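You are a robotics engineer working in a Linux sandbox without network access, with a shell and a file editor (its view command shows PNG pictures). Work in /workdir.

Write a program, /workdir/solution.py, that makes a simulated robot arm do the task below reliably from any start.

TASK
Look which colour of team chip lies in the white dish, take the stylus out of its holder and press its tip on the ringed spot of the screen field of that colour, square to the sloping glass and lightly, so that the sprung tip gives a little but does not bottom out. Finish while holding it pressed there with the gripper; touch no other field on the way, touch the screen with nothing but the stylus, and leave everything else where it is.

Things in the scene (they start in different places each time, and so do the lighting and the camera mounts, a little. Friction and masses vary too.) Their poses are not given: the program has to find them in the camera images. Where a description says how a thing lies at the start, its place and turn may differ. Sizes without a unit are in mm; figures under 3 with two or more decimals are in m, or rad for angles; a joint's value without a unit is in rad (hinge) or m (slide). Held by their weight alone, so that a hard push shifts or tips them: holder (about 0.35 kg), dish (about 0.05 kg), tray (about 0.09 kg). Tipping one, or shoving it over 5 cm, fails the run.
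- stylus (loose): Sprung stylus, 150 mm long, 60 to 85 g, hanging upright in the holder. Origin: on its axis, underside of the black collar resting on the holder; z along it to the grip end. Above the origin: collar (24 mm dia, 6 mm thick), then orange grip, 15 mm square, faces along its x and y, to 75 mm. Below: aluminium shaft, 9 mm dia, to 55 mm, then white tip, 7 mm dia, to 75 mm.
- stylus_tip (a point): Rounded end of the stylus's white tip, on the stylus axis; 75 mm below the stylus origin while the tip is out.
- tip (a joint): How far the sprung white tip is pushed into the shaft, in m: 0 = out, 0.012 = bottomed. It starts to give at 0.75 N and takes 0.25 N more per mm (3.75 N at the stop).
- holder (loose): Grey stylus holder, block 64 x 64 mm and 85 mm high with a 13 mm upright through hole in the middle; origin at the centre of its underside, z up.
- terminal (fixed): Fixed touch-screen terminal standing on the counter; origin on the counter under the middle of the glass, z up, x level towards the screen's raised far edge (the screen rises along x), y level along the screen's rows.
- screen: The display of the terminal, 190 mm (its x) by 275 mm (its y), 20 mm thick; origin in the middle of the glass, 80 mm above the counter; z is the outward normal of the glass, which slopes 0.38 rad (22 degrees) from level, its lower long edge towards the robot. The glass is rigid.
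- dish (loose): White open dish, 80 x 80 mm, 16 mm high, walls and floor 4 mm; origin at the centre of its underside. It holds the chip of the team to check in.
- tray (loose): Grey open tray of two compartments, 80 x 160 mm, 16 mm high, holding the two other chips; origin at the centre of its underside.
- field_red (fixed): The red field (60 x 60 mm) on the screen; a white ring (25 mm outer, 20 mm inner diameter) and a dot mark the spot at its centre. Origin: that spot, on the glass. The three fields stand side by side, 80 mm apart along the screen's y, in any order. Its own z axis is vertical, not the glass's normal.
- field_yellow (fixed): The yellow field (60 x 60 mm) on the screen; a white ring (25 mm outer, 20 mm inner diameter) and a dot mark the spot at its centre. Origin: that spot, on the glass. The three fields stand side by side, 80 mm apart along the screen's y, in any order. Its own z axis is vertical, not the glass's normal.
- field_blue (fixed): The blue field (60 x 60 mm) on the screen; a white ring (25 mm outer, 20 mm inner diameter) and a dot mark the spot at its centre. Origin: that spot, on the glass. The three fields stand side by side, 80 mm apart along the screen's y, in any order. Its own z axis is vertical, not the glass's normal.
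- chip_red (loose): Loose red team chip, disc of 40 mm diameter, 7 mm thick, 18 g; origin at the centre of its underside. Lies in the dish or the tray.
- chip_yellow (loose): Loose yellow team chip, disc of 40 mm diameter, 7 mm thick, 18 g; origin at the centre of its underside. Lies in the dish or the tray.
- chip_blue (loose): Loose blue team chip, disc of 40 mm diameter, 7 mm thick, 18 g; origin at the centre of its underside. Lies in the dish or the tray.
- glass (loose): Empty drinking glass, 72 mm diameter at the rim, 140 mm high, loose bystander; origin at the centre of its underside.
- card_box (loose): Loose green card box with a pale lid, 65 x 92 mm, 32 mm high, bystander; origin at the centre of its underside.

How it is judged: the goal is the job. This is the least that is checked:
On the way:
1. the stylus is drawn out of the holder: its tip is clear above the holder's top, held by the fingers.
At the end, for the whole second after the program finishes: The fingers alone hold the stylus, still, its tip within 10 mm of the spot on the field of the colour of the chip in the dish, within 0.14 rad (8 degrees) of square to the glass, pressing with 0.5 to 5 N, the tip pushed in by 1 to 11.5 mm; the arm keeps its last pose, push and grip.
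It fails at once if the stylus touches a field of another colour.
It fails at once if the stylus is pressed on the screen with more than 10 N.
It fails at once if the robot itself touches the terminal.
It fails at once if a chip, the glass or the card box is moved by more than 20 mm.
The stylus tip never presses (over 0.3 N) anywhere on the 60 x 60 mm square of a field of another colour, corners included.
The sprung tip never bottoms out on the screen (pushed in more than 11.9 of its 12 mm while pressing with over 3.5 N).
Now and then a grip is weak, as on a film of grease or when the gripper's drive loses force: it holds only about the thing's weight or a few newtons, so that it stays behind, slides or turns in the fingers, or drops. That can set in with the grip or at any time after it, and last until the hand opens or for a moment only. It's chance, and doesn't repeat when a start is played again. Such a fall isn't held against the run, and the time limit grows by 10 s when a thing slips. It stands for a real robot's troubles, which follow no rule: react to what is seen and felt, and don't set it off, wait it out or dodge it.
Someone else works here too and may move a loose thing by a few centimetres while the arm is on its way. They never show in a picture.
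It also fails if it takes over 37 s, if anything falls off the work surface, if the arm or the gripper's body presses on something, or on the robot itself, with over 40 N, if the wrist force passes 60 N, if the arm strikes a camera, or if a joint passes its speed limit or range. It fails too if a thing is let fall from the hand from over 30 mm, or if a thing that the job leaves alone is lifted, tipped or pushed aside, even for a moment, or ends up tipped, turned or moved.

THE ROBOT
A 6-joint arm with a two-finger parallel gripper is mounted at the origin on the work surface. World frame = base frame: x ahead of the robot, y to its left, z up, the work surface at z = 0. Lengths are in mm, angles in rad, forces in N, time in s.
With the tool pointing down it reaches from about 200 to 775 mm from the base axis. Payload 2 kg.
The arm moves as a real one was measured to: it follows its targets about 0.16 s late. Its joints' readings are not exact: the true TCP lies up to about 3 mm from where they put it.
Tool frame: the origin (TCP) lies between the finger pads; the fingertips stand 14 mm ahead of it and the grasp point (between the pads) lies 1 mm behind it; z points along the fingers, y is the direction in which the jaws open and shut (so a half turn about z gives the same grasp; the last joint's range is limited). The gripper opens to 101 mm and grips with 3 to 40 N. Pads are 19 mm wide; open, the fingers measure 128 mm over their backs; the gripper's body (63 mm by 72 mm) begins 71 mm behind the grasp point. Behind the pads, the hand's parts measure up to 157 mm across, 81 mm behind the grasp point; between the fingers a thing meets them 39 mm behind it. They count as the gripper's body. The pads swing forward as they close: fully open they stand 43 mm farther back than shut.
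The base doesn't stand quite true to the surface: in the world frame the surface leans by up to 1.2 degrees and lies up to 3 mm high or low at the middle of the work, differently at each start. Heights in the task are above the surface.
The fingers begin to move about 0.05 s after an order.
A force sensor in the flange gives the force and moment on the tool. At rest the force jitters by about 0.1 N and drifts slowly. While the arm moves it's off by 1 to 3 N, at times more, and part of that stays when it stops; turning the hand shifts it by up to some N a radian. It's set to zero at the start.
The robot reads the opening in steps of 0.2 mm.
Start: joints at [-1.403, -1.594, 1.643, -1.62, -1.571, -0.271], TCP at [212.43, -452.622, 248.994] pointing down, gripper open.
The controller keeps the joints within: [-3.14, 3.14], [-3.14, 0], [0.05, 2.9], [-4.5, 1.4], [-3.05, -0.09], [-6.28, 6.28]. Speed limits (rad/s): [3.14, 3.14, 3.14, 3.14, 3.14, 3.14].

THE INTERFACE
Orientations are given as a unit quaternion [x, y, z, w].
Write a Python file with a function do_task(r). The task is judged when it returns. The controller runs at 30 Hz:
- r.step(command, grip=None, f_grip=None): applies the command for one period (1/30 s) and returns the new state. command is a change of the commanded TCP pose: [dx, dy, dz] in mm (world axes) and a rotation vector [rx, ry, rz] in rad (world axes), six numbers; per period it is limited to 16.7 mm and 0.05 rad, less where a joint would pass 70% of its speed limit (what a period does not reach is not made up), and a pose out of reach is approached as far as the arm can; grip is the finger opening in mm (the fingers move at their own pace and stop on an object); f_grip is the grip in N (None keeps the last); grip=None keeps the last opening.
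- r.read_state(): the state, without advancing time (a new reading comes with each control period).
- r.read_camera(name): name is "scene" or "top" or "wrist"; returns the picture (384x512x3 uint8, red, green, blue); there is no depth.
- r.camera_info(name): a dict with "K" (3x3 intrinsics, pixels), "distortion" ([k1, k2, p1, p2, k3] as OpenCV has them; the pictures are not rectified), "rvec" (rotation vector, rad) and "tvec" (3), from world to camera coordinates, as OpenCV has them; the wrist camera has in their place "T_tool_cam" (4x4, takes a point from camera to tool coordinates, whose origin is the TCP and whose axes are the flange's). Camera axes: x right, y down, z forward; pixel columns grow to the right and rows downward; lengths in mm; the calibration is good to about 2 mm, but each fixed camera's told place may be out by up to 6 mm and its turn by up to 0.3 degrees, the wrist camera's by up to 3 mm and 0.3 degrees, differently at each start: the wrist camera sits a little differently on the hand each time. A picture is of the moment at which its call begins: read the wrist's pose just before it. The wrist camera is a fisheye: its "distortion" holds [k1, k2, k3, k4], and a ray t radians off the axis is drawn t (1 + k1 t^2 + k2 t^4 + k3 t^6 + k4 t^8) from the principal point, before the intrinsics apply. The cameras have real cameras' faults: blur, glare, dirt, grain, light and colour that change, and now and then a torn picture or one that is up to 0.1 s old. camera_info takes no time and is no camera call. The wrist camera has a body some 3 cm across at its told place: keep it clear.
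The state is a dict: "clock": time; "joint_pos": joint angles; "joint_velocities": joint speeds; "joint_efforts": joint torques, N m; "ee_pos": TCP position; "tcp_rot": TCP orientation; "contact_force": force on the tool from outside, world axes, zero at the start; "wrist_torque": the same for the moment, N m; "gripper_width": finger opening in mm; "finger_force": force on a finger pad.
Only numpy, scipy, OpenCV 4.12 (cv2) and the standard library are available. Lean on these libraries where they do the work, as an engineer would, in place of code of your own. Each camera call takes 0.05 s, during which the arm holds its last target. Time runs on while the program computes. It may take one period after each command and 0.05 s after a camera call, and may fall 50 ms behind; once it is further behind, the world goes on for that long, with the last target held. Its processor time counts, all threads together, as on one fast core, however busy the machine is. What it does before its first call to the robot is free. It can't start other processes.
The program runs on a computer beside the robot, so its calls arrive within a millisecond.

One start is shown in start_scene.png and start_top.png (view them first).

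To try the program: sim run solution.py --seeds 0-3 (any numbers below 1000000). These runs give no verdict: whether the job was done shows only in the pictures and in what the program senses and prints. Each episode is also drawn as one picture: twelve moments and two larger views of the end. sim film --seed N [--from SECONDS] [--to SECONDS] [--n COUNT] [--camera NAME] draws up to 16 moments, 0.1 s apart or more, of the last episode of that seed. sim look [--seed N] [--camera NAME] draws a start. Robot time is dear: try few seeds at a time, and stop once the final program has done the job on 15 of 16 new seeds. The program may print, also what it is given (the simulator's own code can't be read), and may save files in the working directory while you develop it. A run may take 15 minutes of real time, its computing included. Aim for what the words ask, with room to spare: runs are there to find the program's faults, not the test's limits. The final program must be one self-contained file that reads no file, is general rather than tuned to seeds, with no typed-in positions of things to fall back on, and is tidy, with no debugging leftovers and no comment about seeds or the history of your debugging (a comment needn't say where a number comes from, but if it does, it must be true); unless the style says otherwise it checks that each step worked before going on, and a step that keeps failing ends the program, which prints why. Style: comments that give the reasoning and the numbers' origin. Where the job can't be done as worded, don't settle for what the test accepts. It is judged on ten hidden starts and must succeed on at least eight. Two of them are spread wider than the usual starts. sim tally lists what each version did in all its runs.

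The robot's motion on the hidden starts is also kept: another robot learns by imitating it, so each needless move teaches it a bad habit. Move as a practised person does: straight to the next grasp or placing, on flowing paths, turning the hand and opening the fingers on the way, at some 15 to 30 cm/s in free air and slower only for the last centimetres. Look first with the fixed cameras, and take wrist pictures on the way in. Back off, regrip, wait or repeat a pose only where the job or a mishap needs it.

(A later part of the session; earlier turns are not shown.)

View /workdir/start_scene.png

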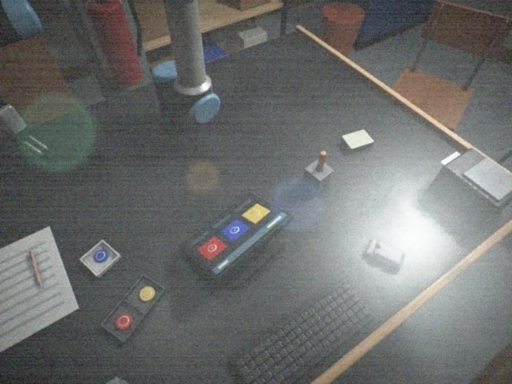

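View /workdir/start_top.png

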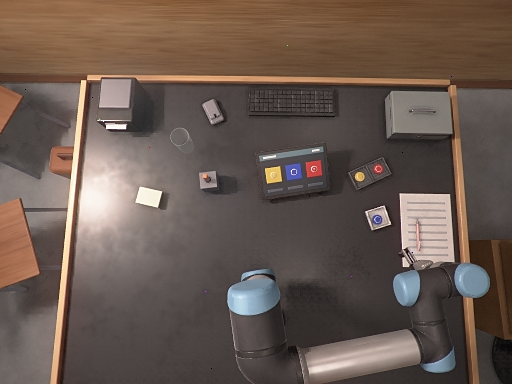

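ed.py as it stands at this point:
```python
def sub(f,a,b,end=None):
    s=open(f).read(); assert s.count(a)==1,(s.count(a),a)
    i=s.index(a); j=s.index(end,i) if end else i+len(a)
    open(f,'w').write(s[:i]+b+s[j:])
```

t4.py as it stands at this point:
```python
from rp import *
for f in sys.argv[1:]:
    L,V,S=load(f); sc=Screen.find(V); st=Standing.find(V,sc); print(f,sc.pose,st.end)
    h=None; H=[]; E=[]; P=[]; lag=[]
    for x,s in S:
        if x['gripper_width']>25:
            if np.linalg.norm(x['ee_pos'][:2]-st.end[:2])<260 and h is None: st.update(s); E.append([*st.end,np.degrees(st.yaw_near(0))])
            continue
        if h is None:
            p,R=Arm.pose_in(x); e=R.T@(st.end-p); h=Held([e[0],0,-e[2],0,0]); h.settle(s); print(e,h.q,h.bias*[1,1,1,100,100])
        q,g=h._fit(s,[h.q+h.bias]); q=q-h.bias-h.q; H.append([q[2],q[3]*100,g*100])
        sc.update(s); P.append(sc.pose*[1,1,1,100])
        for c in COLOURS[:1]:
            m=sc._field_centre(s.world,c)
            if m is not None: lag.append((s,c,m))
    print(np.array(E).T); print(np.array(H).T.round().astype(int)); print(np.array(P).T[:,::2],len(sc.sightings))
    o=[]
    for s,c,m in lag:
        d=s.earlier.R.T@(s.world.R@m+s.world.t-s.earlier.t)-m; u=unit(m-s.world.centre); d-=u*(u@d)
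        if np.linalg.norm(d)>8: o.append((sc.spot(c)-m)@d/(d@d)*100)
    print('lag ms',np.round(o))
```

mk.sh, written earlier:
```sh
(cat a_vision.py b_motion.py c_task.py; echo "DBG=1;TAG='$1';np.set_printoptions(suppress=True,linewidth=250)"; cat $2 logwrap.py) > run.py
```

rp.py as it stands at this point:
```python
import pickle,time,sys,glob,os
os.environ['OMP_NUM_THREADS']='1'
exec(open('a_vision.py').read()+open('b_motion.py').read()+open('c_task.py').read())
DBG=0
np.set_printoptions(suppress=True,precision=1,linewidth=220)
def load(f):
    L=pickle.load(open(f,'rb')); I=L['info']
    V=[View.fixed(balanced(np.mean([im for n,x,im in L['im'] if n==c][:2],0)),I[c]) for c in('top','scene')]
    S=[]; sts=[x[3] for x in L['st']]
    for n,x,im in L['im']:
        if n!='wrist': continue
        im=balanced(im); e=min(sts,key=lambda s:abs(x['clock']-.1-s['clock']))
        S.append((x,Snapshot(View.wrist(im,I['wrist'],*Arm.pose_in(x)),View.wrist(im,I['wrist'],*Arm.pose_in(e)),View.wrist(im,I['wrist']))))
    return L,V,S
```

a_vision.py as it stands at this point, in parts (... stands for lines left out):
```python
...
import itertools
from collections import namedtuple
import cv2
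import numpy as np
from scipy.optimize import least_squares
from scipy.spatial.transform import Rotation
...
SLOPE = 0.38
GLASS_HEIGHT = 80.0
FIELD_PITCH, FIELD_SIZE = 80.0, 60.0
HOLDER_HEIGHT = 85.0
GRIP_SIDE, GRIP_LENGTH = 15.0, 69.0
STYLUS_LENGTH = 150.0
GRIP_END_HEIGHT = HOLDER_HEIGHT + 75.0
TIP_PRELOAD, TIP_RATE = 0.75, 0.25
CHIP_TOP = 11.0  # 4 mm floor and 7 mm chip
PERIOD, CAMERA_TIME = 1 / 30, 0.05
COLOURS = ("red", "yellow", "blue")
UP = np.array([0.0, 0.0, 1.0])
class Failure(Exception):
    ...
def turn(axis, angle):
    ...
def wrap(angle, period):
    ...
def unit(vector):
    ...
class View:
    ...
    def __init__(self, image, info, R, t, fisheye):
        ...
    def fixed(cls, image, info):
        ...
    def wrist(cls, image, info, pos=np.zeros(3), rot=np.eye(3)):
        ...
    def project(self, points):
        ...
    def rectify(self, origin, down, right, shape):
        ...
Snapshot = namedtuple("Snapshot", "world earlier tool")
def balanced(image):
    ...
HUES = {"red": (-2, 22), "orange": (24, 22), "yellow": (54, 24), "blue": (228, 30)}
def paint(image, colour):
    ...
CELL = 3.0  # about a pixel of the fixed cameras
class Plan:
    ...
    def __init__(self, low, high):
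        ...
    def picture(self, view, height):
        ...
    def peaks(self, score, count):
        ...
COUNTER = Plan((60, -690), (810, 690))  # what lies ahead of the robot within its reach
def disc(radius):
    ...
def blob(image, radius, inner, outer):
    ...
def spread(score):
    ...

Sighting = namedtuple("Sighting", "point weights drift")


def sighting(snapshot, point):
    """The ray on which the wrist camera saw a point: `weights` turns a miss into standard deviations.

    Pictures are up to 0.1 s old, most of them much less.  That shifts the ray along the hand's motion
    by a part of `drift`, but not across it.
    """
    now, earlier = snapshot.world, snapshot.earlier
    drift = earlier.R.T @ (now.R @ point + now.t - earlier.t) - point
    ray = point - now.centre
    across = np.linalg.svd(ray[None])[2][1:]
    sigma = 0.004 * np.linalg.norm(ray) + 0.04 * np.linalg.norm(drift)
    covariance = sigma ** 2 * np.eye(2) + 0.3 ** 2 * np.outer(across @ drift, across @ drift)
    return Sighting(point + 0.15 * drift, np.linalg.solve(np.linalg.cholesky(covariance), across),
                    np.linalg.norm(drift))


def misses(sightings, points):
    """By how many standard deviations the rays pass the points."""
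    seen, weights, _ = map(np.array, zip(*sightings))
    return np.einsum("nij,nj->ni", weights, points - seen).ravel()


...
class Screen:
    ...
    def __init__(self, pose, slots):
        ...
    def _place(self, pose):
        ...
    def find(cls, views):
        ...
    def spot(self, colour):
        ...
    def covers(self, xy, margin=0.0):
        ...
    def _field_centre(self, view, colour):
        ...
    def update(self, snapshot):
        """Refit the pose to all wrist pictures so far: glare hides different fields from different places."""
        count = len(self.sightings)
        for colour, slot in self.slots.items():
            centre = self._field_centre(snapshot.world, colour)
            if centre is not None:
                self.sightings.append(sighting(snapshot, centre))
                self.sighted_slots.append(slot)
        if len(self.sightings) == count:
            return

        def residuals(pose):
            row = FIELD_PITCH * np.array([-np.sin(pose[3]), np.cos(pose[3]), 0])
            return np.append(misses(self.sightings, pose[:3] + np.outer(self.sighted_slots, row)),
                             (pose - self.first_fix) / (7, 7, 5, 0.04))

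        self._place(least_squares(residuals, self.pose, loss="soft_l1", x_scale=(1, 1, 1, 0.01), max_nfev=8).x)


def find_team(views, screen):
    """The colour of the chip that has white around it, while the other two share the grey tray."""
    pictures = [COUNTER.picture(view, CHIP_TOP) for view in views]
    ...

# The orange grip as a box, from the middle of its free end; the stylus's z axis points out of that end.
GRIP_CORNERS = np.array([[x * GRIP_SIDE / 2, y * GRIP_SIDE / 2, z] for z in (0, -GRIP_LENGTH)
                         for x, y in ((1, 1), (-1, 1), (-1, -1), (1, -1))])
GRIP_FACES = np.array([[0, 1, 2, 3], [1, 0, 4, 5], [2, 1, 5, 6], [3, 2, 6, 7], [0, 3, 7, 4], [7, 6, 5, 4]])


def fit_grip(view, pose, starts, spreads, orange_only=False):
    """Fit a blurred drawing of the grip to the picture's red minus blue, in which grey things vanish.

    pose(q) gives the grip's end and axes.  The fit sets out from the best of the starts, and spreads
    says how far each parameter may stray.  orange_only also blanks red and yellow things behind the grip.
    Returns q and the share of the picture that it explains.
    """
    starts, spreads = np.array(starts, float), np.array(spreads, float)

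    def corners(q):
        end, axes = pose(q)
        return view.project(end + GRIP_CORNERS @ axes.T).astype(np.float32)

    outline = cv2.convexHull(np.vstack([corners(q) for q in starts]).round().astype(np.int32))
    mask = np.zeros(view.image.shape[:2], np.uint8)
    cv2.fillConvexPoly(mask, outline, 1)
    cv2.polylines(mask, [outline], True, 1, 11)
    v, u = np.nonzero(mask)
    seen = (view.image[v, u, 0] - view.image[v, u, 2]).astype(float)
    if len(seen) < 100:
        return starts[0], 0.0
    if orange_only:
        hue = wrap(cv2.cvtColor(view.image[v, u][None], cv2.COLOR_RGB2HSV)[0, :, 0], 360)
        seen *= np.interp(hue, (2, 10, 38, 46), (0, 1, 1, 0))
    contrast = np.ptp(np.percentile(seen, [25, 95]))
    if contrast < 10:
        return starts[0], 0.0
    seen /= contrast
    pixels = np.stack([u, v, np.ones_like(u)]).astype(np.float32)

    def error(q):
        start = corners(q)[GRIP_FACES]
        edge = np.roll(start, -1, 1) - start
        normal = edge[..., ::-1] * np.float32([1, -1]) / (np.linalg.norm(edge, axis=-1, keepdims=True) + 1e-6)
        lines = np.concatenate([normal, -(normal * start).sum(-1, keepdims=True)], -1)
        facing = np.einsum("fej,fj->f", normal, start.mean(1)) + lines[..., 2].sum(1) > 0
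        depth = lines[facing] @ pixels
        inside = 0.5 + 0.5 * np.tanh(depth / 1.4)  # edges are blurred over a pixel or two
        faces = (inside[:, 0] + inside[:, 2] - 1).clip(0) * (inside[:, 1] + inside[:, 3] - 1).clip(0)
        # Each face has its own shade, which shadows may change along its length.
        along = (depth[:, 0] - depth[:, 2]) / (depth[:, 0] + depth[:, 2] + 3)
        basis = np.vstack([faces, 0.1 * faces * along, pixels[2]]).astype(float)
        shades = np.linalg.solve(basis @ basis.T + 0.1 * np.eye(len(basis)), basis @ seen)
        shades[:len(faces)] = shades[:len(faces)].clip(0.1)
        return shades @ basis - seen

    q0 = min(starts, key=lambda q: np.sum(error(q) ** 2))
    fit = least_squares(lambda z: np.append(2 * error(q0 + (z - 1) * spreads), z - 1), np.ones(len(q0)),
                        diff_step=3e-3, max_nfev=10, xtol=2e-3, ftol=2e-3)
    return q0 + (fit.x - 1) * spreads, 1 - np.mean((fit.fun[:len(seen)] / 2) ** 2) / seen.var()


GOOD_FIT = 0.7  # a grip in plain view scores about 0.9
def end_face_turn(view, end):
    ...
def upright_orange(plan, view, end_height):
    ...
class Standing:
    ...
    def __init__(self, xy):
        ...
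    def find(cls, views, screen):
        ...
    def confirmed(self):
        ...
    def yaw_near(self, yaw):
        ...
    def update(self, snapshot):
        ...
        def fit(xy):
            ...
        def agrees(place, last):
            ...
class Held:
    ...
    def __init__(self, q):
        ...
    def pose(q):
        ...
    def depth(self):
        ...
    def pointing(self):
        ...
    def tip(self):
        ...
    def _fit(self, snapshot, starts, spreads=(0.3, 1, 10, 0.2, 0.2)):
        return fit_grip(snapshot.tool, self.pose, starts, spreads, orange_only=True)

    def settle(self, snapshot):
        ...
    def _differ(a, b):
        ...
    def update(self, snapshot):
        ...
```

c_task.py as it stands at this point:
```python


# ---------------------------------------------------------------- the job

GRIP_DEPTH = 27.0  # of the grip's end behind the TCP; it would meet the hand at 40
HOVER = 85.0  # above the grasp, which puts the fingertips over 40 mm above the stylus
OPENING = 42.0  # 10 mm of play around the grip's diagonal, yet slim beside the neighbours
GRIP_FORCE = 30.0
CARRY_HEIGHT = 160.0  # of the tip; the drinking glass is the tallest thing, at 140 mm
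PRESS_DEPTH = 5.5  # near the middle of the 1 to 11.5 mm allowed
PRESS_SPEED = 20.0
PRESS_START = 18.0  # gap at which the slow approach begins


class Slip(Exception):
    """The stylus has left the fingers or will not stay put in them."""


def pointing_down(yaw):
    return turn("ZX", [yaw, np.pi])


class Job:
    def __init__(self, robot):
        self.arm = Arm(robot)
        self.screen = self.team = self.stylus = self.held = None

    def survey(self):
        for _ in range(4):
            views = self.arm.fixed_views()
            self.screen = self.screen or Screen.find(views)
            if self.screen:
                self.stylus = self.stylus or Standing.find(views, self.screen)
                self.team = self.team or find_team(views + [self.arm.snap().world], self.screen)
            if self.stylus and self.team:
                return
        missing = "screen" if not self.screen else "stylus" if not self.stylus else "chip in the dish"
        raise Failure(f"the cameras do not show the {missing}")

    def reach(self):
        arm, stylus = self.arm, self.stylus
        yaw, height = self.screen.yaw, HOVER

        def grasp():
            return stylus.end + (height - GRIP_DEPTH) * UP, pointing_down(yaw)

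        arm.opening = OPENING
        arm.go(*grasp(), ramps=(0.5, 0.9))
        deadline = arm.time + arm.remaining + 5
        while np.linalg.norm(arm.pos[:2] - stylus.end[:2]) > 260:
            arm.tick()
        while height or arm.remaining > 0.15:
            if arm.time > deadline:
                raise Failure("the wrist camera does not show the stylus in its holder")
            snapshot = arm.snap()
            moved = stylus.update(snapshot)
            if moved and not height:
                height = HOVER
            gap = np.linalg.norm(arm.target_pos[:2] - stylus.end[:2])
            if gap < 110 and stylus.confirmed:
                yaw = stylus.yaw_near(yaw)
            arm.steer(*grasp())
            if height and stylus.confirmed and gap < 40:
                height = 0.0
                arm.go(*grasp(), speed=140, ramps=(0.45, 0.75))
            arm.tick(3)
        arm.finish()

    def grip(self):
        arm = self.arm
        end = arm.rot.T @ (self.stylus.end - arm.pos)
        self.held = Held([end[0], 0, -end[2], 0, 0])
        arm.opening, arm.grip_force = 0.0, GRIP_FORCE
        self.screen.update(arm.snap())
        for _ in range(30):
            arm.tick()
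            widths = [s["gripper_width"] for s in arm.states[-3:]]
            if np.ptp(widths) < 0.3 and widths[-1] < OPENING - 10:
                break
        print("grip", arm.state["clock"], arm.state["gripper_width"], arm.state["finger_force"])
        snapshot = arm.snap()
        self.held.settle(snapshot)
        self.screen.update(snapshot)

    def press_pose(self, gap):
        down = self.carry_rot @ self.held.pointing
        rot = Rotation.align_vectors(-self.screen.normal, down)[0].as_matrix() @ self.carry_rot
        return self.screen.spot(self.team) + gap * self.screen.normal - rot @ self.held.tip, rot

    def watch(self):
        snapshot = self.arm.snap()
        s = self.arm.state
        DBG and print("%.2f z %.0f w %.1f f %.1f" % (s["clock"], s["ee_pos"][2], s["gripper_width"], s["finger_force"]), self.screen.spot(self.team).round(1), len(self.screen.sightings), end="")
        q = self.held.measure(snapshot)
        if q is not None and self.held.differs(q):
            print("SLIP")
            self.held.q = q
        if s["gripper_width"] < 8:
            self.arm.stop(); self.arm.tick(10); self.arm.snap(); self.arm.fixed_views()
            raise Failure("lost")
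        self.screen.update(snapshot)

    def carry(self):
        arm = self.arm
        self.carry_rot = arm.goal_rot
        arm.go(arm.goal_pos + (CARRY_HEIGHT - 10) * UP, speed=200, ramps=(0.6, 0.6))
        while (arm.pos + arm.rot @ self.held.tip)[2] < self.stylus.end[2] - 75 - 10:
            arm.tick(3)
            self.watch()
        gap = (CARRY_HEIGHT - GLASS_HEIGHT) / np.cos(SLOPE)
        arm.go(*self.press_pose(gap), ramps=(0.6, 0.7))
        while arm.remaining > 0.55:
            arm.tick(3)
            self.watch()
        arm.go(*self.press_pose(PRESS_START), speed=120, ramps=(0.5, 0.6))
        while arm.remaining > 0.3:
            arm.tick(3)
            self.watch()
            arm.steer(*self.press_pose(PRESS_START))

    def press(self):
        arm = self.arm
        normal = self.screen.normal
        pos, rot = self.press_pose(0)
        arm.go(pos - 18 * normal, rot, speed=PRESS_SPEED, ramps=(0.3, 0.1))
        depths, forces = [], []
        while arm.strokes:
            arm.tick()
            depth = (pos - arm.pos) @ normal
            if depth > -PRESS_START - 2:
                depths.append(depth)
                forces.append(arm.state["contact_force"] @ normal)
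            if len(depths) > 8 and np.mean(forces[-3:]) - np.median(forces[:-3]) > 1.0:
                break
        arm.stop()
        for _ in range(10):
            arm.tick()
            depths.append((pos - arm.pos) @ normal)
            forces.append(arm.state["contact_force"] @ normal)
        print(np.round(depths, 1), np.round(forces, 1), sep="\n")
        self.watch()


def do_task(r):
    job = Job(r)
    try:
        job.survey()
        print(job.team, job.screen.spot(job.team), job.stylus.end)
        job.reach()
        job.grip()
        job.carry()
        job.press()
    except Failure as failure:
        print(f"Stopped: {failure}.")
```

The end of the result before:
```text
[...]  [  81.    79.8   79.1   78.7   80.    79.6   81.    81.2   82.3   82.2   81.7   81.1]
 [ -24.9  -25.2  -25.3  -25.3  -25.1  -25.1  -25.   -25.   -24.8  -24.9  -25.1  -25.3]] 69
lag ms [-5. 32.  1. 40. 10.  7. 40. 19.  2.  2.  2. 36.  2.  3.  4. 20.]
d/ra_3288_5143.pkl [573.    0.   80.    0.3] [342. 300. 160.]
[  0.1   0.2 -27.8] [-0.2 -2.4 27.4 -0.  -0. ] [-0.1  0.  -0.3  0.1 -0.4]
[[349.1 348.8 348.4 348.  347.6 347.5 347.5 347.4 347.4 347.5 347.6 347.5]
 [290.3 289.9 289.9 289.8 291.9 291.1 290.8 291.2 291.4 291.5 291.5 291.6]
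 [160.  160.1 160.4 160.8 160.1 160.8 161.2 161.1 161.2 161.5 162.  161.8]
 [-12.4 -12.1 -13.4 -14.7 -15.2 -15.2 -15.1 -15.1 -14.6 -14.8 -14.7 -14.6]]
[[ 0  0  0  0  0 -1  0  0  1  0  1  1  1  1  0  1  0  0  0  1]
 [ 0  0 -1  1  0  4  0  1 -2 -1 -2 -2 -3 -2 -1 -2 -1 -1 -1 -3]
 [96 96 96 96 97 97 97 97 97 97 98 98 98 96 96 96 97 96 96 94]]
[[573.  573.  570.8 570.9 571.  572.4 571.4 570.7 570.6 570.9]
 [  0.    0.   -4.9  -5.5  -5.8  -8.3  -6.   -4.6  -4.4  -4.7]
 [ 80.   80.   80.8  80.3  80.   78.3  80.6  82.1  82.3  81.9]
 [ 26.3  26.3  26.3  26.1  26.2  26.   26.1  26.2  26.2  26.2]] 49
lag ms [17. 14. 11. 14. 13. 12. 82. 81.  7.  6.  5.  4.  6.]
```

```bash
cd /workdir; cat > e2.py <<'E'
from ed import sub
A='a_vision.py'
sub(A,'''    across = np.linalg.svd(ray[None])''','''    sideways = unit(np.cross(ray, drift + 1e-6))
    forwards = unit(np.cross(sideways, ray))
    sigma = 0.004 * np.linalg.norm(ray) + 0.03 * np.linalg.norm(drift)
    weights = np.array([sideways / sigma, forwards / np.hypot(sigma, 0.2 * drift @ forwards)])
    return Sighting(point + 0.1 * drift, weights, np.linalg.norm(drift))


''','def misses')
sub(A,'most of them much less.  That shifts the ray along the hand\'s motion\n    by a part of `drift`, but not across it.','most of them about 0.01 s.  That shifts the ray along the hand\'s\n    motion by a part of `drift`, but not across it.')
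sub(A,'self.pose, loss="soft_l1"','self.pose, loss="cauchy", f_scale=1.5')
sub(A,'orange_only=False):','expected=None):')
sub(A,'orange_only also blanks red and yellow things behind the grip.','Red and yellow things outside the outline of an\n    `expected` q are blanked: they are fields and chips behind the grip.')
sub(A,'    outline = cv2.convexHull','''    def outline(poses, margin):
        hull = cv2.convexHull(np.vstack([corners(q) for q in poses]).round().astype(np.int32))
        mask = cv2.fillConvexPoly(np.zeros(view.image.shape[:2], np.uint8), hull, 1)
        return cv2.polylines(mask, [hull], True, 1, 2 * margin + 1)

    v, u = np.nonzero(outline(starts, 5))
''','    seen = (view')
sub(A,'    if orange_only:','    if expected is not None:')
sub(A,'seen *= np.interp(hue, (2, 10, 38, 46), (0, 1, 1, 0))','seen *= np.maximum(np.interp(hue, (2, 10, 38, 46), (0, 1, 1, 0)), outline([expected], 0)[v, u])')
sub(A,'orange_only=True','expected=self.q')
E
python3 e2.py; python3 t4.py d/ra_* | grep -v lag
cat > c_task.py <<'E'


# ---------------------------------------------------------------- the job

GRIP_DEPTH = 27.0  # of the grip's end behind the TCP; it would meet the hand at 40
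DEEPEST_GRIP = 36.0
HOVER = 85.0  # above the grasp, which puts the fingertips over 40 mm above the stylus
OPENING = 42.0  # 10 mm of play around the grip's diagonal, yet slim beside the neighbours
GRIP_FORCE, FIRMEST_GRIP = 20.0, 40.0
CARRY_HEIGHT = 160.0  # of the tip; the drinking glass is the tallest thing, at 140 mm
PRESS_FORCE = TIP_PRELOAD + 5.5 * TIP_RATE  # 5.5 mm is near the middle of the 1 to 11.5 mm allowed
PRESS_SPEED = 20.0  # in its 0.16 s of lag the arm goes on by 3 mm
PRESS_START = 18.0  # gap from which the slow approach begins; the cameras place the glass within 8 mm


class Lost(Exception):
    """The stylus is not between the fingers."""


class WeakGrip(Exception):
    """The stylus is between the fingers but must be gripped anew."""


def pointing_down(yaw):
    return turn("ZX", [yaw, np.pi])


class Job:
    def __init__(self, robot):
        self.arm = Arm(robot)
        self.screen = self.team = self.stylus = self.held = self.gripped_rot = None

    def run(self):
        self.survey()
        DBG and print(self.team, self.screen.spot(self.team), self.stylus.end)
        for _ in range(4):
            try:
                self.reach()
                self.grip()
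                self.draw()
                self.carry()
                self.press()
                return
            except WeakGrip as mishap:
                print(f"Gripping anew: {mishap}.")
                self.put_back()
            except Lost as mishap:
                print(f"Looking for the stylus: {mishap}.")
                self.find_again()
        raise Failure("the stylus keeps slipping from the fingers")

    def survey(self):
        for _ in range(4):
            views = self.arm.fixed_views()
            self.screen = self.screen or Screen.find(views)
            if self.screen:
                self.stylus = self.stylus or Standing.find(views, self.screen)
                self.team = self.team or find_team(views + [self.arm.snap().world], self.screen)
            if self.stylus and self.team:
                return
        missing = "screen" if not self.screen else "stylus" if not self.stylus else "chip in the dish"
        raise Failure(f"the cameras do not show the {missing}")

    def reach(self):
        """Curve in over the holder and down around the grip, steering by the wrist pictures."""
        arm, stylus = self.arm, self.stylus
        yaw, height = self.screen.yaw, HOVER
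        if np.linalg.norm(arm.pos[:2] - stylus.end[:2]) < 10:  # already there, after a slip
            yaw = np.arctan2(arm.rot[1, 0], arm.rot[0, 0])
            height = np.clip(arm.goal_pos[2] - stylus.end[2] + GRIP_DEPTH, 0, HOVER)

        def grasp():
            return stylus.end + (height - GRIP_DEPTH) * UP, pointing_down(yaw)

        arm.opening = OPENING
        arm.go(*grasp(), ramps=(0.5, 0.9) if height == HOVER else (0.2, 0.2))
        deadline = arm.time + arm.remaining + 6
        while np.linalg.norm(arm.pos[:2] - stylus.end[:2]) > 230 and arm.remaining > 0:
            arm.tick()
        descending = False
        while not (descending and arm.remaining < 0.15 and stylus.confirmed):
            if arm.time > deadline:
                raise Failure("the wrist camera does not show the stylus at rest in its holder")
            if stylus.update(arm.snap()):
                print("The holder has been moved.")
                if descending:  # get the fingers clear of the grip before following it
                    arm.stop()
                    arm.go(np.append(arm.goal_pos[:2], max(arm.goal_pos[2], stylus.end[2] + 30)), ramps=(0.25, 0.25))
                    arm.tick(int(arm.remaining / PERIOD * 0.7))
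                    height, descending = arm.goal_pos[2] - stylus.end[2] + GRIP_DEPTH, False
            if stylus.confirmed and abs(stylus.yaw_near(yaw) - yaw) > 0.06:  # the pads square up less by themselves
                yaw = stylus.yaw_near(yaw)
            arm.steer(*grasp())
            gap = np.linalg.norm(arm.target_pos[:2] - stylus.end[:2])
            if not descending and stylus.confirmed and gap < max(height - 45, 4):
                height, descending = 0.0, True
                arm.go(*grasp(), speed=140, ramps=(0.45, 0.75))
            arm.tick(3)
        arm.finish()

    def grip(self):
        arm = self.arm
        end = arm.rot.T @ (self.stylus.end - arm.pos)
        self.held, self.gripped_rot = Held([end[0], 0, -end[2], 0, 0]), arm.goal_rot
        arm.opening, arm.grip_force = 0.0, GRIP_FORCE
        self.screen.update(arm.snap())
        for _ in range(30):
            arm.tick()
            widths = [state["gripper_width"] for state in arm.states[-3:]]
            if np.ptp(widths) < 0.3 and widths[-1] < OPENING - 10:
                break
        DBG and print("grip", arm.state["clock"], arm.state["gripper_width"], arm.state["finger_force"], self.stylus.end.round(1), round(np.degrees(self.stylus.yaw_near(0))))
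        self.check_fingers()
        self.held.settle(arm.snap())

    def check_fingers(self):
        if self.arm.state["gripper_width"] < GRIP_SIDE / 2:
            raise Lost("the fingers are empty")

    @property
    def tip(self):
        return self.arm.pos + self.arm.rot @ self.held.tip

    def watch(self):
        """A wrist picture of the stylus and the screen.  Returns True, and grips harder, if the stylus has slipped."""
        snapshot = self.arm.snap()
        self.check_fingers()
        s = self.arm.state
        DBG and print("%.2f z %.0f w %.1f f %.1f" % (s["clock"], s["ee_pos"][2], s["gripper_width"], s["finger_force"]), self.screen.spot(self.team).round(1), len(self.screen.sightings), end="")
        slipped = self.held.update(snapshot)
        if self.held.doubted is not None:
            slipped = self.held.update(self.arm.snap())
        if slipped:
            print("The stylus has slipped in the fingers.")
            self.arm.grip_force = FIRMEST_GRIP
        self.screen.update(snapshot)
        return slipped

    def draw(self):
        """Lift straight until the tip is at the holder's mouth; the stroke goes on to carrying height."""
        arm = self.arm
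        mouth = self.stylus.end[2] - (GRIP_END_HEIGHT - HOLDER_HEIGHT)
        arm.go(arm.goal_pos + (CARRY_HEIGHT - self.tip[2]) * UP, speed=200, ramps=(0.6, 0.6))
        while self.tip[2] < mouth - 5:
            arm.tick(2)
            if self.watch():
                raise WeakGrip("the stylus stays behind in the holder")

    def press_pose(self, gap):
        """The hand's pose, tilted no more than it must be, with the stylus square to the glass above the spot."""
        tilt = Rotation.align_vectors(-self.screen.normal, self.gripped_rot @ self.held.pointing)[0]
        rot = tilt.as_matrix() @ self.gripped_rot
        return self.screen.spot(self.team) + gap * self.screen.normal - rot @ self.held.tip, rot

    def carry(self):
        arm = self.arm
        gap = (CARRY_HEIGHT - GLASS_HEIGHT) / np.cos(SLOPE)
        arm.go(*self.press_pose(gap), ramps=(0.6, 0.7))
        while arm.remaining > 0.55:
            arm.tick(4)
            if self.watch():
                arm.steer(*self.press_pose(gap))
        arm.go(*self.press_pose(PRESS_START), speed=120, ramps=(0.5, 0.6))
        while arm.remaining > 0.3:
            arm.tick(3)
            self.watch()
            arm.steer(*self.press_pose(PRESS_START))

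    def push(self, count):
        """The glass's push on the stylus as the sensor has it, averaged over the last readings."""
        return np.mean([state["contact_force"] for state in self.arm.states[-count:]], axis=0) @ self.screen.normal

    def press(self):
        """Creep in until the tip's spring is felt, then trim its force at rest."""
        arm, normal = self.arm, self.screen.normal
        start = self.press_pose(PRESS_START)[0]
        touch = self.press_pose(0)[0]
        arm.go(*self.press_pose(-20), speed=PRESS_SPEED, ramps=(0.3, 0.1))
        while (arm.pos - start) @ normal > 2 and arm.strokes:
            arm.tick()
        # The sensor's offset changes with every turn and fast move, so its zero is taken during the creep.
        readings = []
        while len(readings) < 12 or self.push(4) - np.median(readings[:-4]) < 1.05:
            if not arm.strokes:
                if self.watch():
                    raise WeakGrip("the glass pushes the stylus back through the fingers")
                raise Failure("the stylus does not meet the glass where the cameras show it")
            arm.tick()
            self.check_fingers()
            readings.append(self.push(1))
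        arm.stop()
        zero = np.median(readings[:-6])
        DBG and print(np.round(readings - zero, 1))
        for _ in range(5):
            arm.tick(5)
            slipped = self.watch()
            arm.tick(6)
            force = self.push(6) - zero
            DBG and print("force", round(force, 2), "depth", round((touch - arm.pos) @ normal, 1))
            if self.held.depth > DEEPEST_GRIP:
                break
            if abs(force - PRESS_FORCE) < 0.55 and not slipped:
                return
            arm.go(arm.goal_pos - np.clip((PRESS_FORCE - force) / TIP_RATE, -4, 4) * normal, ramps=(0.15, 0.15))
            arm.tick(9)
        raise WeakGrip("the press does not hold")

    def put_back(self):
        self.arm.stop()
        for _ in range(4):
            self.arm.tick(5)
            self.watch()
        raise Failure("todo")

    def find_again(self):
        self.arm.stop()
        self.arm.tick(20); self.arm.snap(); self.arm.fixed_views()
        raise Failure("todo")


def do_task(r):
    try:
        Job(r).run()
    except Failure as failure:
        print(f"Stopped: {failure}.")
E
sh mk.sh b; sim run run.py --seeds 12-21 > b.log; grep -vE " see |  held " b.log
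```

```text
d/ra_1053_5180.pkl [632.  -19.   80.   -0.3] [378. 198. 160.]
[ -0.2  -0.  -26.6] [ 0.7  0.2 25.7 -0.   0. ] [-0.  -0.   0.4 -3.3 -0.1]
[[374.6 374.4 374.3 374.3 374.3 374.5 374.5 374.5 374.6 374.8 375.1 375.9 376.3 376.3 376.2 376.2 376.1 376.1 376.  376. ]
 [199.6 198.1 200.6 203.2 200.7 197.3 196.6 196.  196.1 196.  195.6 194.8 194.4 194.4 194.4 194.4 194.5 194.5 194.5 194.6]
 [160.  160.2 159.7 158.9 159.9 161.4 161.9 162.5 162.9 163.8 165.1 167.3 168.1 168.2 167.9 167.9 167.7 167.6 167.5 167.3]
 [ -1.    1.7   0.4  -4.   -7.5  -9.3 -10.5 -10.1 -10.   -9.6  -8.5  -8.3  -8.   -7.6  -7.4  -7.1  -6.8  -6.6  -6.4  -6.2]]
[[ 0  0  0  0  0  0  0  0  0  0  0 -1 -1 -1 -2 -2 -2 -2 -2]
 [ 0  0  0  0  0  0  0  0  0  0  1  0  0  0  0  0  0  0  0]
 [96 95 96 96 95 95 95 95 96 97 97 96 96 97 98 98 98 97 96]]
[[628.8 628.9 628.8 628.9 629.1 628.8 629.2 629.6 629.  629. ]
 [-24.3 -24.6 -24.4 -24.  -24.  -23.4 -23.5 -23.8 -23.  -22.8]
 [ 82.5  82.4  82.5  82.7  82.8  83.3  83.2  82.9  83.6  83.7]
 [-29.  -29.  -29.  -29.4 -29.7 -29.8 -30.  -30.2 -30.  -29.8]] 34
d/ra_31_5209.pkl [ 563.  -120.    80.    -0.2] [405. 300. 160.]
[ -0.2   0.1 -27.3] [-0.1 -0.  26.2 -0.   0. ] [-0.1 -0.  -0.4 -2.8 -0.6]
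[[399.7 399.7 399.5 399.2 399.2 399.3 399.2 398.9 398.9 398.7 398.9 398.8 398.8]
 [302.7 297.1 294.6 298.3 294.5 293.2 293.4 293.8 294.  294.2 294.3 294.4 294.4]
 [160.  160.4 160.7 160.3 161.7 163.2 163.5 163.1 163.2 162.3 163.2 163.1 162.9]
 [ 13.3  13.3  13.6  14.2  14.4  14.2  13.9  14.   13.8  14.2  14.2  14.2  14.2]]
[[ 0  0  0  0  0  0  0  0  0  0  0  0  0  0  0  1  1  1  1  2  1  0  0]
 [ 0  0  0  0  0  1  0  0  0  0  0  0  0  0  1  1  1  1  2  2  2  1  0]
 [96 96 97 97 97 97 97 97 97 97 97 97 98 98 98 98 98 97 97 96 96 97 97]]
[[ 553.5  553.5  554.   554.4  553.8  554.1  553.6  553.8  553.6  553.9  554.3  554.7]
 [-124.3 -128.3 -130.7 -132.3 -128.4 -129.6 -126.1 -126.  -124.1 -124.4 -124.7 -125. ]
 [  81.    79.7   78.6   77.7   79.5   78.9   80.8   80.9   82.    81.9   81.8   81.4]
 [ -24.9  -25.3  -25.4  -25.5  -25.2  -25.3  -25.1  -25.   -24.9  -24.9  -25.1  -25.3]] 69
d/ra_3288_5143.pkl [573.    0.   80.    0.3] [342. 300. 160.]
[  0.1   0.2 -27.9] [-0.1 -2.3 27.5 -0.  -0. ] [-0.1 -0.1 -0.2 -0.2  0.6]
[[348.7 348.6 348.2 348.  347.6 347.6 347.6 347.5 347.5 347.6 347.7 347.6]
 [291.7 291.1 290.8 290.3 292.1 291.1 290.9 291.2 291.4 291.5 291.5 291.6]
 [160.  160.1 160.5 161.  160.1 161.  161.3 161.2 161.3 161.7 162.1 161.9]
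 [-12.4 -12.2 -13.3 -14.6 -15.2 -15.2 -15.1 -15.  -14.6 -14.8 -14.7 -14.6]]
[[ 0  0  0  0  0 -1  0  0  0  0  0  0  1  0  0  0  0  0  0  0]
 [ 0  0  0  1  0  2  0  1 -1 -1 -2 -2 -2 -1  0  0  0  0  0 -1]
 [98 98 98 98 98 98 98 98 98 98 98 98 98 96 96 97 97 97 97 96]]
[[573.  573.  571.1 571.3 571.5 572.2 571.3 570.8 570.8 571. ]
 [  0.    0.   -5.8  -6.4  -6.7  -7.7  -5.8  -4.7  -4.6  -4.9]
 [ 80.   80.   80.8  80.2  79.8  79.   81.1  82.2  82.3  82. ]
 [ 26.3  26.3  26.3  26.1  26.1  26.2  26.3  26.3  26.3  26.3]] 49
seed 12: ran (11.97 s, 0.07 s of it while the program computed)
  peaks (forces smoothed over 0.04 s; joint_speed as a share of its limit): {'wrist_N': 2.19, 'joint_speed': 0.29}
  printed:
    stylus strength 67
    yellow [477. -48.  80.] [570. 255. 160.]
    grip 5.2 14.527999999999999 19.387582540512085 [571.8 253.8 160.6] 42
      settle [ 0.11  0.   27.02  0.    0.  ] [-0.23 -0.3  26.49  0.   -0.  ] 0.96
    [-0.3  0.4  0.2  0.   0.2  0.5  0.1  0.   0.1 -0.2 -0.   0.2  0.   0.2  0.2 -0.1 -0.4 -0.  -0.5 -0.  -0.3 -0.2 -0.1 -0.2  0.  -0.4 -0.2  0.1 -0.3 -0.  -0.1  0.1 -0.1  0.5  1.   1.3  0.8  0.7  0.7  1.3  1.4  1.1]
    force 2.56 depth 11.1
    log /workdir/d/rb_811_5146.pkl end 10.6667
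seed 13: ran (12.72 s, 0.06 s of it while the program computed)
  peaks (forces smoothed over 0.04 s; joint_speed as a share of its limit): {'wrist_N': 1.88, 'joint_speed': 0.3}
  printed:
    stylus strength 37
    yellow [ 635.52493046 -194.31124081   80.        ] [459. 243. 160.]
    grip 5.4583 14.527999999999999 19.29099351167679 [457.2 233.1 159.6] 38
      settle [ 0.02  0.   27.22  0.    0.  ] [ 0.45  1.46 26.85 -0.    0.05] 0.97
    [-0.7 -0.8 -0.7 -0.6 -0.4 -0.4 -0.4 -0.2  0.1  0.  -0.   0.2  0.4  0.2  0.4  0.   0.2 -0.5  0.1  0.2  0.   0.   0.1  0.2 -0.4 -0.5 -0.3 -0.  -0.2 -0.   0.5  0.1 -0.   0.1  0.4  0.5  0.6 -0.1  0.1 -0.3  0.  -0.3 -0.5 -1.2 -1.   0.4  1.   0.9  1.5
      1.5]
    force 2.14 depth 13.4
    log /workdir/d/rb_2555_5142.pkl end 11.425
seed 14: ran (12.66 s, 0.06 s of it while the program computed)
  peaks (forces smoothed over 0.04 s; joint_speed as a share of its limit): {'wrist_N': 2.07, 'joint_speed': 0.27}
  printed:
    stylus strength 66
    blue [ 560.66605221 -109.02506392   80.        ] [462. 285. 160.]
    grip 5.8083 14.527999999999999 18.60422283411026 [464.4 278.6 157.7] 23
      settle [-0.03  0.   26.83  0.    0.  ] [ 0.13  0.45 25.81 -0.01 -0.02] 0.96
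    [ 0.   0.5  0.3  0.1 -0.1 -0.2 -0.2 -0.3 -0.1  0.2 -0.4 -0.1 -0.3  0.2  0.4  0.1 -0.   0.4  0.4 -0.6 -0.1  0.4 -0.  -0.1 -0.3  0.6  0.7  0.3  0.5  0.5 -0.1 -0.1 -0.4 -0.2  0.   0.9  1.4  1.9]
    force 1.9 depth 8.7
    log /workdir/d/rb_36_4947.pkl end 11.3583
seed 15: ran (12.83 s, 0.07 s of it while the program computed)
  peaks (forces smoothed over 0.04 s; joint_speed as a share of its limit): {'wrist_N': 1.71, 'joint_speed': 0.26}
  printed:
    stylus strength 64
    red [555.17735854 -26.85390817  80.        ] [507. 420. 160.]
    grip 5.9833 14.301 21.195901036262512 [509.1 417.2 165.7] -3
      settle [-0.27  0.   26.41  0.    0.  ] [ 0.01 -2.86 25.72 -0.    0.  ] 0.91
    [ 0.  -0.2 -0.1  0.   0.1 -0.1  0.3  0.8  0.8  0.6  0.2  0.4  0.9  0.4 -0.  -0.4  0.1 -0.3 -0.2 -0.3  0.4  0.5  0.  -0.5 -0.3 -0.5 -0.6 -0.4 -0.  -0.   0.1 -0.1  0.1  0.5  0.6  1.2  1.2  1.5]
    force 2.02 depth 8.6
    log /workdir/d/rb_2524_5022.pkl end 11.5333
seed 16: ran (13.47 s, 0.07 s of it while the program computed)
  peaks (forces smoothed over 0.04 s; joint_speed as a share of its limit): {'wrist_N': 1.88, 'joint_speed': 0.3}
  printed:
    stylus strength 54
    red [ 503.51380757 -101.35363978   80.        ] [537. 372. 160.]
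    grip 5.85 14.527999999999999 18.706802129745483 [537.5 373.4 161.9] -30
      settle [-0.07  0.   26.84  0.    0.  ] [-0.27 -0.54 25.64 -0.01  0.  ] 0.95
    [ 0.7  0.6  0.3  0.  -0.  -0.   0.  -0.2 -0.4 -0.3 -0.3 -0.2  0.   0.2 -0.2 -0.6 -0.2 -0.1  0.5  0.1  0.2  0.3  0.4  0.2  0.1 -0.1 -0.1  0.4  0.6  1.2  1.3  0.8  1.2]
    force 0.84 depth 4.5
    force 2.03 depth 8.4
    log /workdir/d/rb_3556_5243.pkl end 12.1667
seed 17: ran (11.82 s, 0.05 s of it while the program computed)
  peaks (forces smoothed over 0.04 s; joint_speed as a share of its limit): {'wrist_N': 2.18, 'joint_speed': 0.25}
  printed:
    stylus strength 40
    red [558. -48.  80.] [486. 255. 160.]
    grip 5.3667 14.527999999999999 18.951373994350433 [491.6 245.4 163.7] 8
      settle [-0.02  0.   27.52  0.    0.  ] [ 0.2  -0.81 27.73  0.    0.01] 0.95
    [ 0.  -0.3 -0.  -0.3  0.4  0.  -0.5 -0.5 -0.3 -0.1 -0.2  0.3  0.5 -0.1  0.5  0.1  0.5  0.1  0.2  0.6  0.5  0.   0.2 -0.1  0.1  0.4 -0.2 -0.1 -0.4 -0.3 -0.5 -0.4 -0.   0.3  0.5  0.5  0.5  1.1  2.   1.1]
    force 2.1 depth 9.5
    log /workdir/d/rb_2882_5027.pkl end 10.5167
seed 18: ran (11.87 s, 0.07 s of it while the program computed)
  peaks (forces smoothed over 0.04 s; joint_speed as a share of its limit): {'wrist_N': 1.67, 'joint_speed': 0.27}
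  printed:
    stylus strength 14
    blue [ 590.82264146 -135.14609183   80.        ] [549. 186. 160.]
    grip 5.25 14.527999999999999 18.515722453594208 [548.4 187.7 163.6] 15
      settle [ 0.07  0.   27.25  0.    0.  ] [-0.39  0.25 26.49 -0.    0.  ] 0.97
    [-0.   0.2  0.2 -0.1 -0.4 -0.8 -0.7 -1.1 -0.6  0.  -0.6 -0.3  0.2 -0.   0.   0.  -0.6 -0.1  0.2 -0.3  0.3  0.2 -0.2 -0.2  0.2  0.4 -0.   0.2 -0.1 -0.   0.4  0.   0.2  0.1  0.1 -0.3  0.3  0.2  0.5  0.2  0.3  0.8  1.4  1.7  1.8]
    force 2.13 depth 12.6
    log /workdir/d/rb_1938_4944.pkl end 10.5667
seed 19: ran (12.88 s, 0.05 s of it while the program computed)
  peaks (forces smoothed over 0.04 s; joint_speed as a share of its limit): {'wrist_N': 1.6, 'joint_speed': 0.29}
  printed:
    stylus strength 68
    yellow [466.  -7.  80.] [531. 378. 160.]
    grip 5.65 14.527999999999999 19.763359129428864 [533.1 377.3 161.6] -15
      settle [ 0.    0.   26.96  0.    0.  ] [-1.11 -1.34 26.82  0.    0.01] 0.97
    [-0.6 -0.1  0.   0.2  0.5  0.6  0.2  0.3  0.3  0.6  0.8  0.  -0.3 -0.3 -0.5 -0.4 -0.6  0.2  0.2 -0.3 -0.2  0.5 -0.2  0.2 -0.   0.4 -0.5  0.1  0.   0.1 -0.1  0.1 -0.2  0.   0.2 -0.2 -0.1 -0.5  0.2 -0.2 -0.5 -0.2 -0.2  0.5  0.   0.7  1.4  1.4  1.5]
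    force 2.15 depth 12.6
    log /workdir/d/rb_750_5256.pkl end 11.5833
seed 20: ran (13.7 s, 0.07 s of it while the program computed)
  peaks (forces smoothed over 0.04 s; joint_speed as a share of its limit): {'wrist_N': 2.11, 'joint_speed': 0.29}
  printed:
    stylus strength 42
    red [ 600.48122752 -229.98628611   80.        ] [402. 390. 160.]
    grip 6.1167 14.527999999999999 17.979343235492706 [403.2 389.  157.7] -31
      settle [-0.07  0.   26.82  0.    0.  ] [-0.01 -0.13 26.09 -0.01 -0.03] 0.96
    [-0.3 -0.1  0.1 -0.1 -0.2 -0.4 -0.3 -0.1  0.   0.1  0.   0.1  0.6  0.6  0.4  0.6  0.2  0.1 -0.4 -0.5 -0.7  0.1 -0.1  0.  -0.4  0.1 -0.5  0.1 -0.1  0.6  1.   0.9  1.1  1.   1.9]
    force 2.26 depth 6.3
    log /workdir/d/rb_469_5030.pkl end 12.4
seed 21: ran (13.9 s, 0.07 s of it while the program computed)
  peaks (forces smoothed over 0.04 s; joint_speed as a share of its limit): {'wrist_N': 1.82, 'joint_speed': 0.34}
  printed:
    stylus strength 35
    yellow [538. -99.  80.] [525. 276. 160.]
    grip 5.7 14.527999999999999 18.51403445005417 [526.2 270.6 157.5] 28
      settle [-0.08  0.   27.39  0.    0.  ] [-0.7   0.09 26.91 -0.   -0.  ] 0.99
    [ 0.2  0.2 -0.1 -0.1  0.4  0.1  0.4  0.3  0.1 -0.1  0.3  0.5  0.   0.  -0.6 -0.6 -0.7 -0.4 -0.4 -0.7 -0.1 -0.1  0.   0.4  0.1  0.3 -0.2  0.1 -0.2 -0.4 -0.  -0.2  0.3 -0.3  0.1  0.4  1.1  0.9  1.2  1.9]
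    force 2.89 depth 9.8
    force 1.47 depth 6.8
    force 1.99 depth 9.4
    log /workdir/d/rb_1328_5326.pkl end 12.6
seed 12 drawn, picture: /workdir/pics/film_28_12.png
seed 13 drawn, picture: /workdir/pics/film_28_13.png
seed 14 drawn, picture: /workdir/pics/film_28_14.png
seed 15 drawn, picture: /workdir/pics/film_28_15.png
seed 16 drawn, picture: /workdir/pics/film_28_16.png
seed 17 drawn, picture: /workdir/pics/film_28_17.png
seed 18 drawn, picture: /workdir/pics/film_28_18.png
seed 19 drawn, picture: /workdir/pics/film_28_19.png
seed 20 drawn, picture: /workdir/pics/film_28_20.png
seed 21 drawn, picture: /workdir/pics/film_28_21.png
10 run
```

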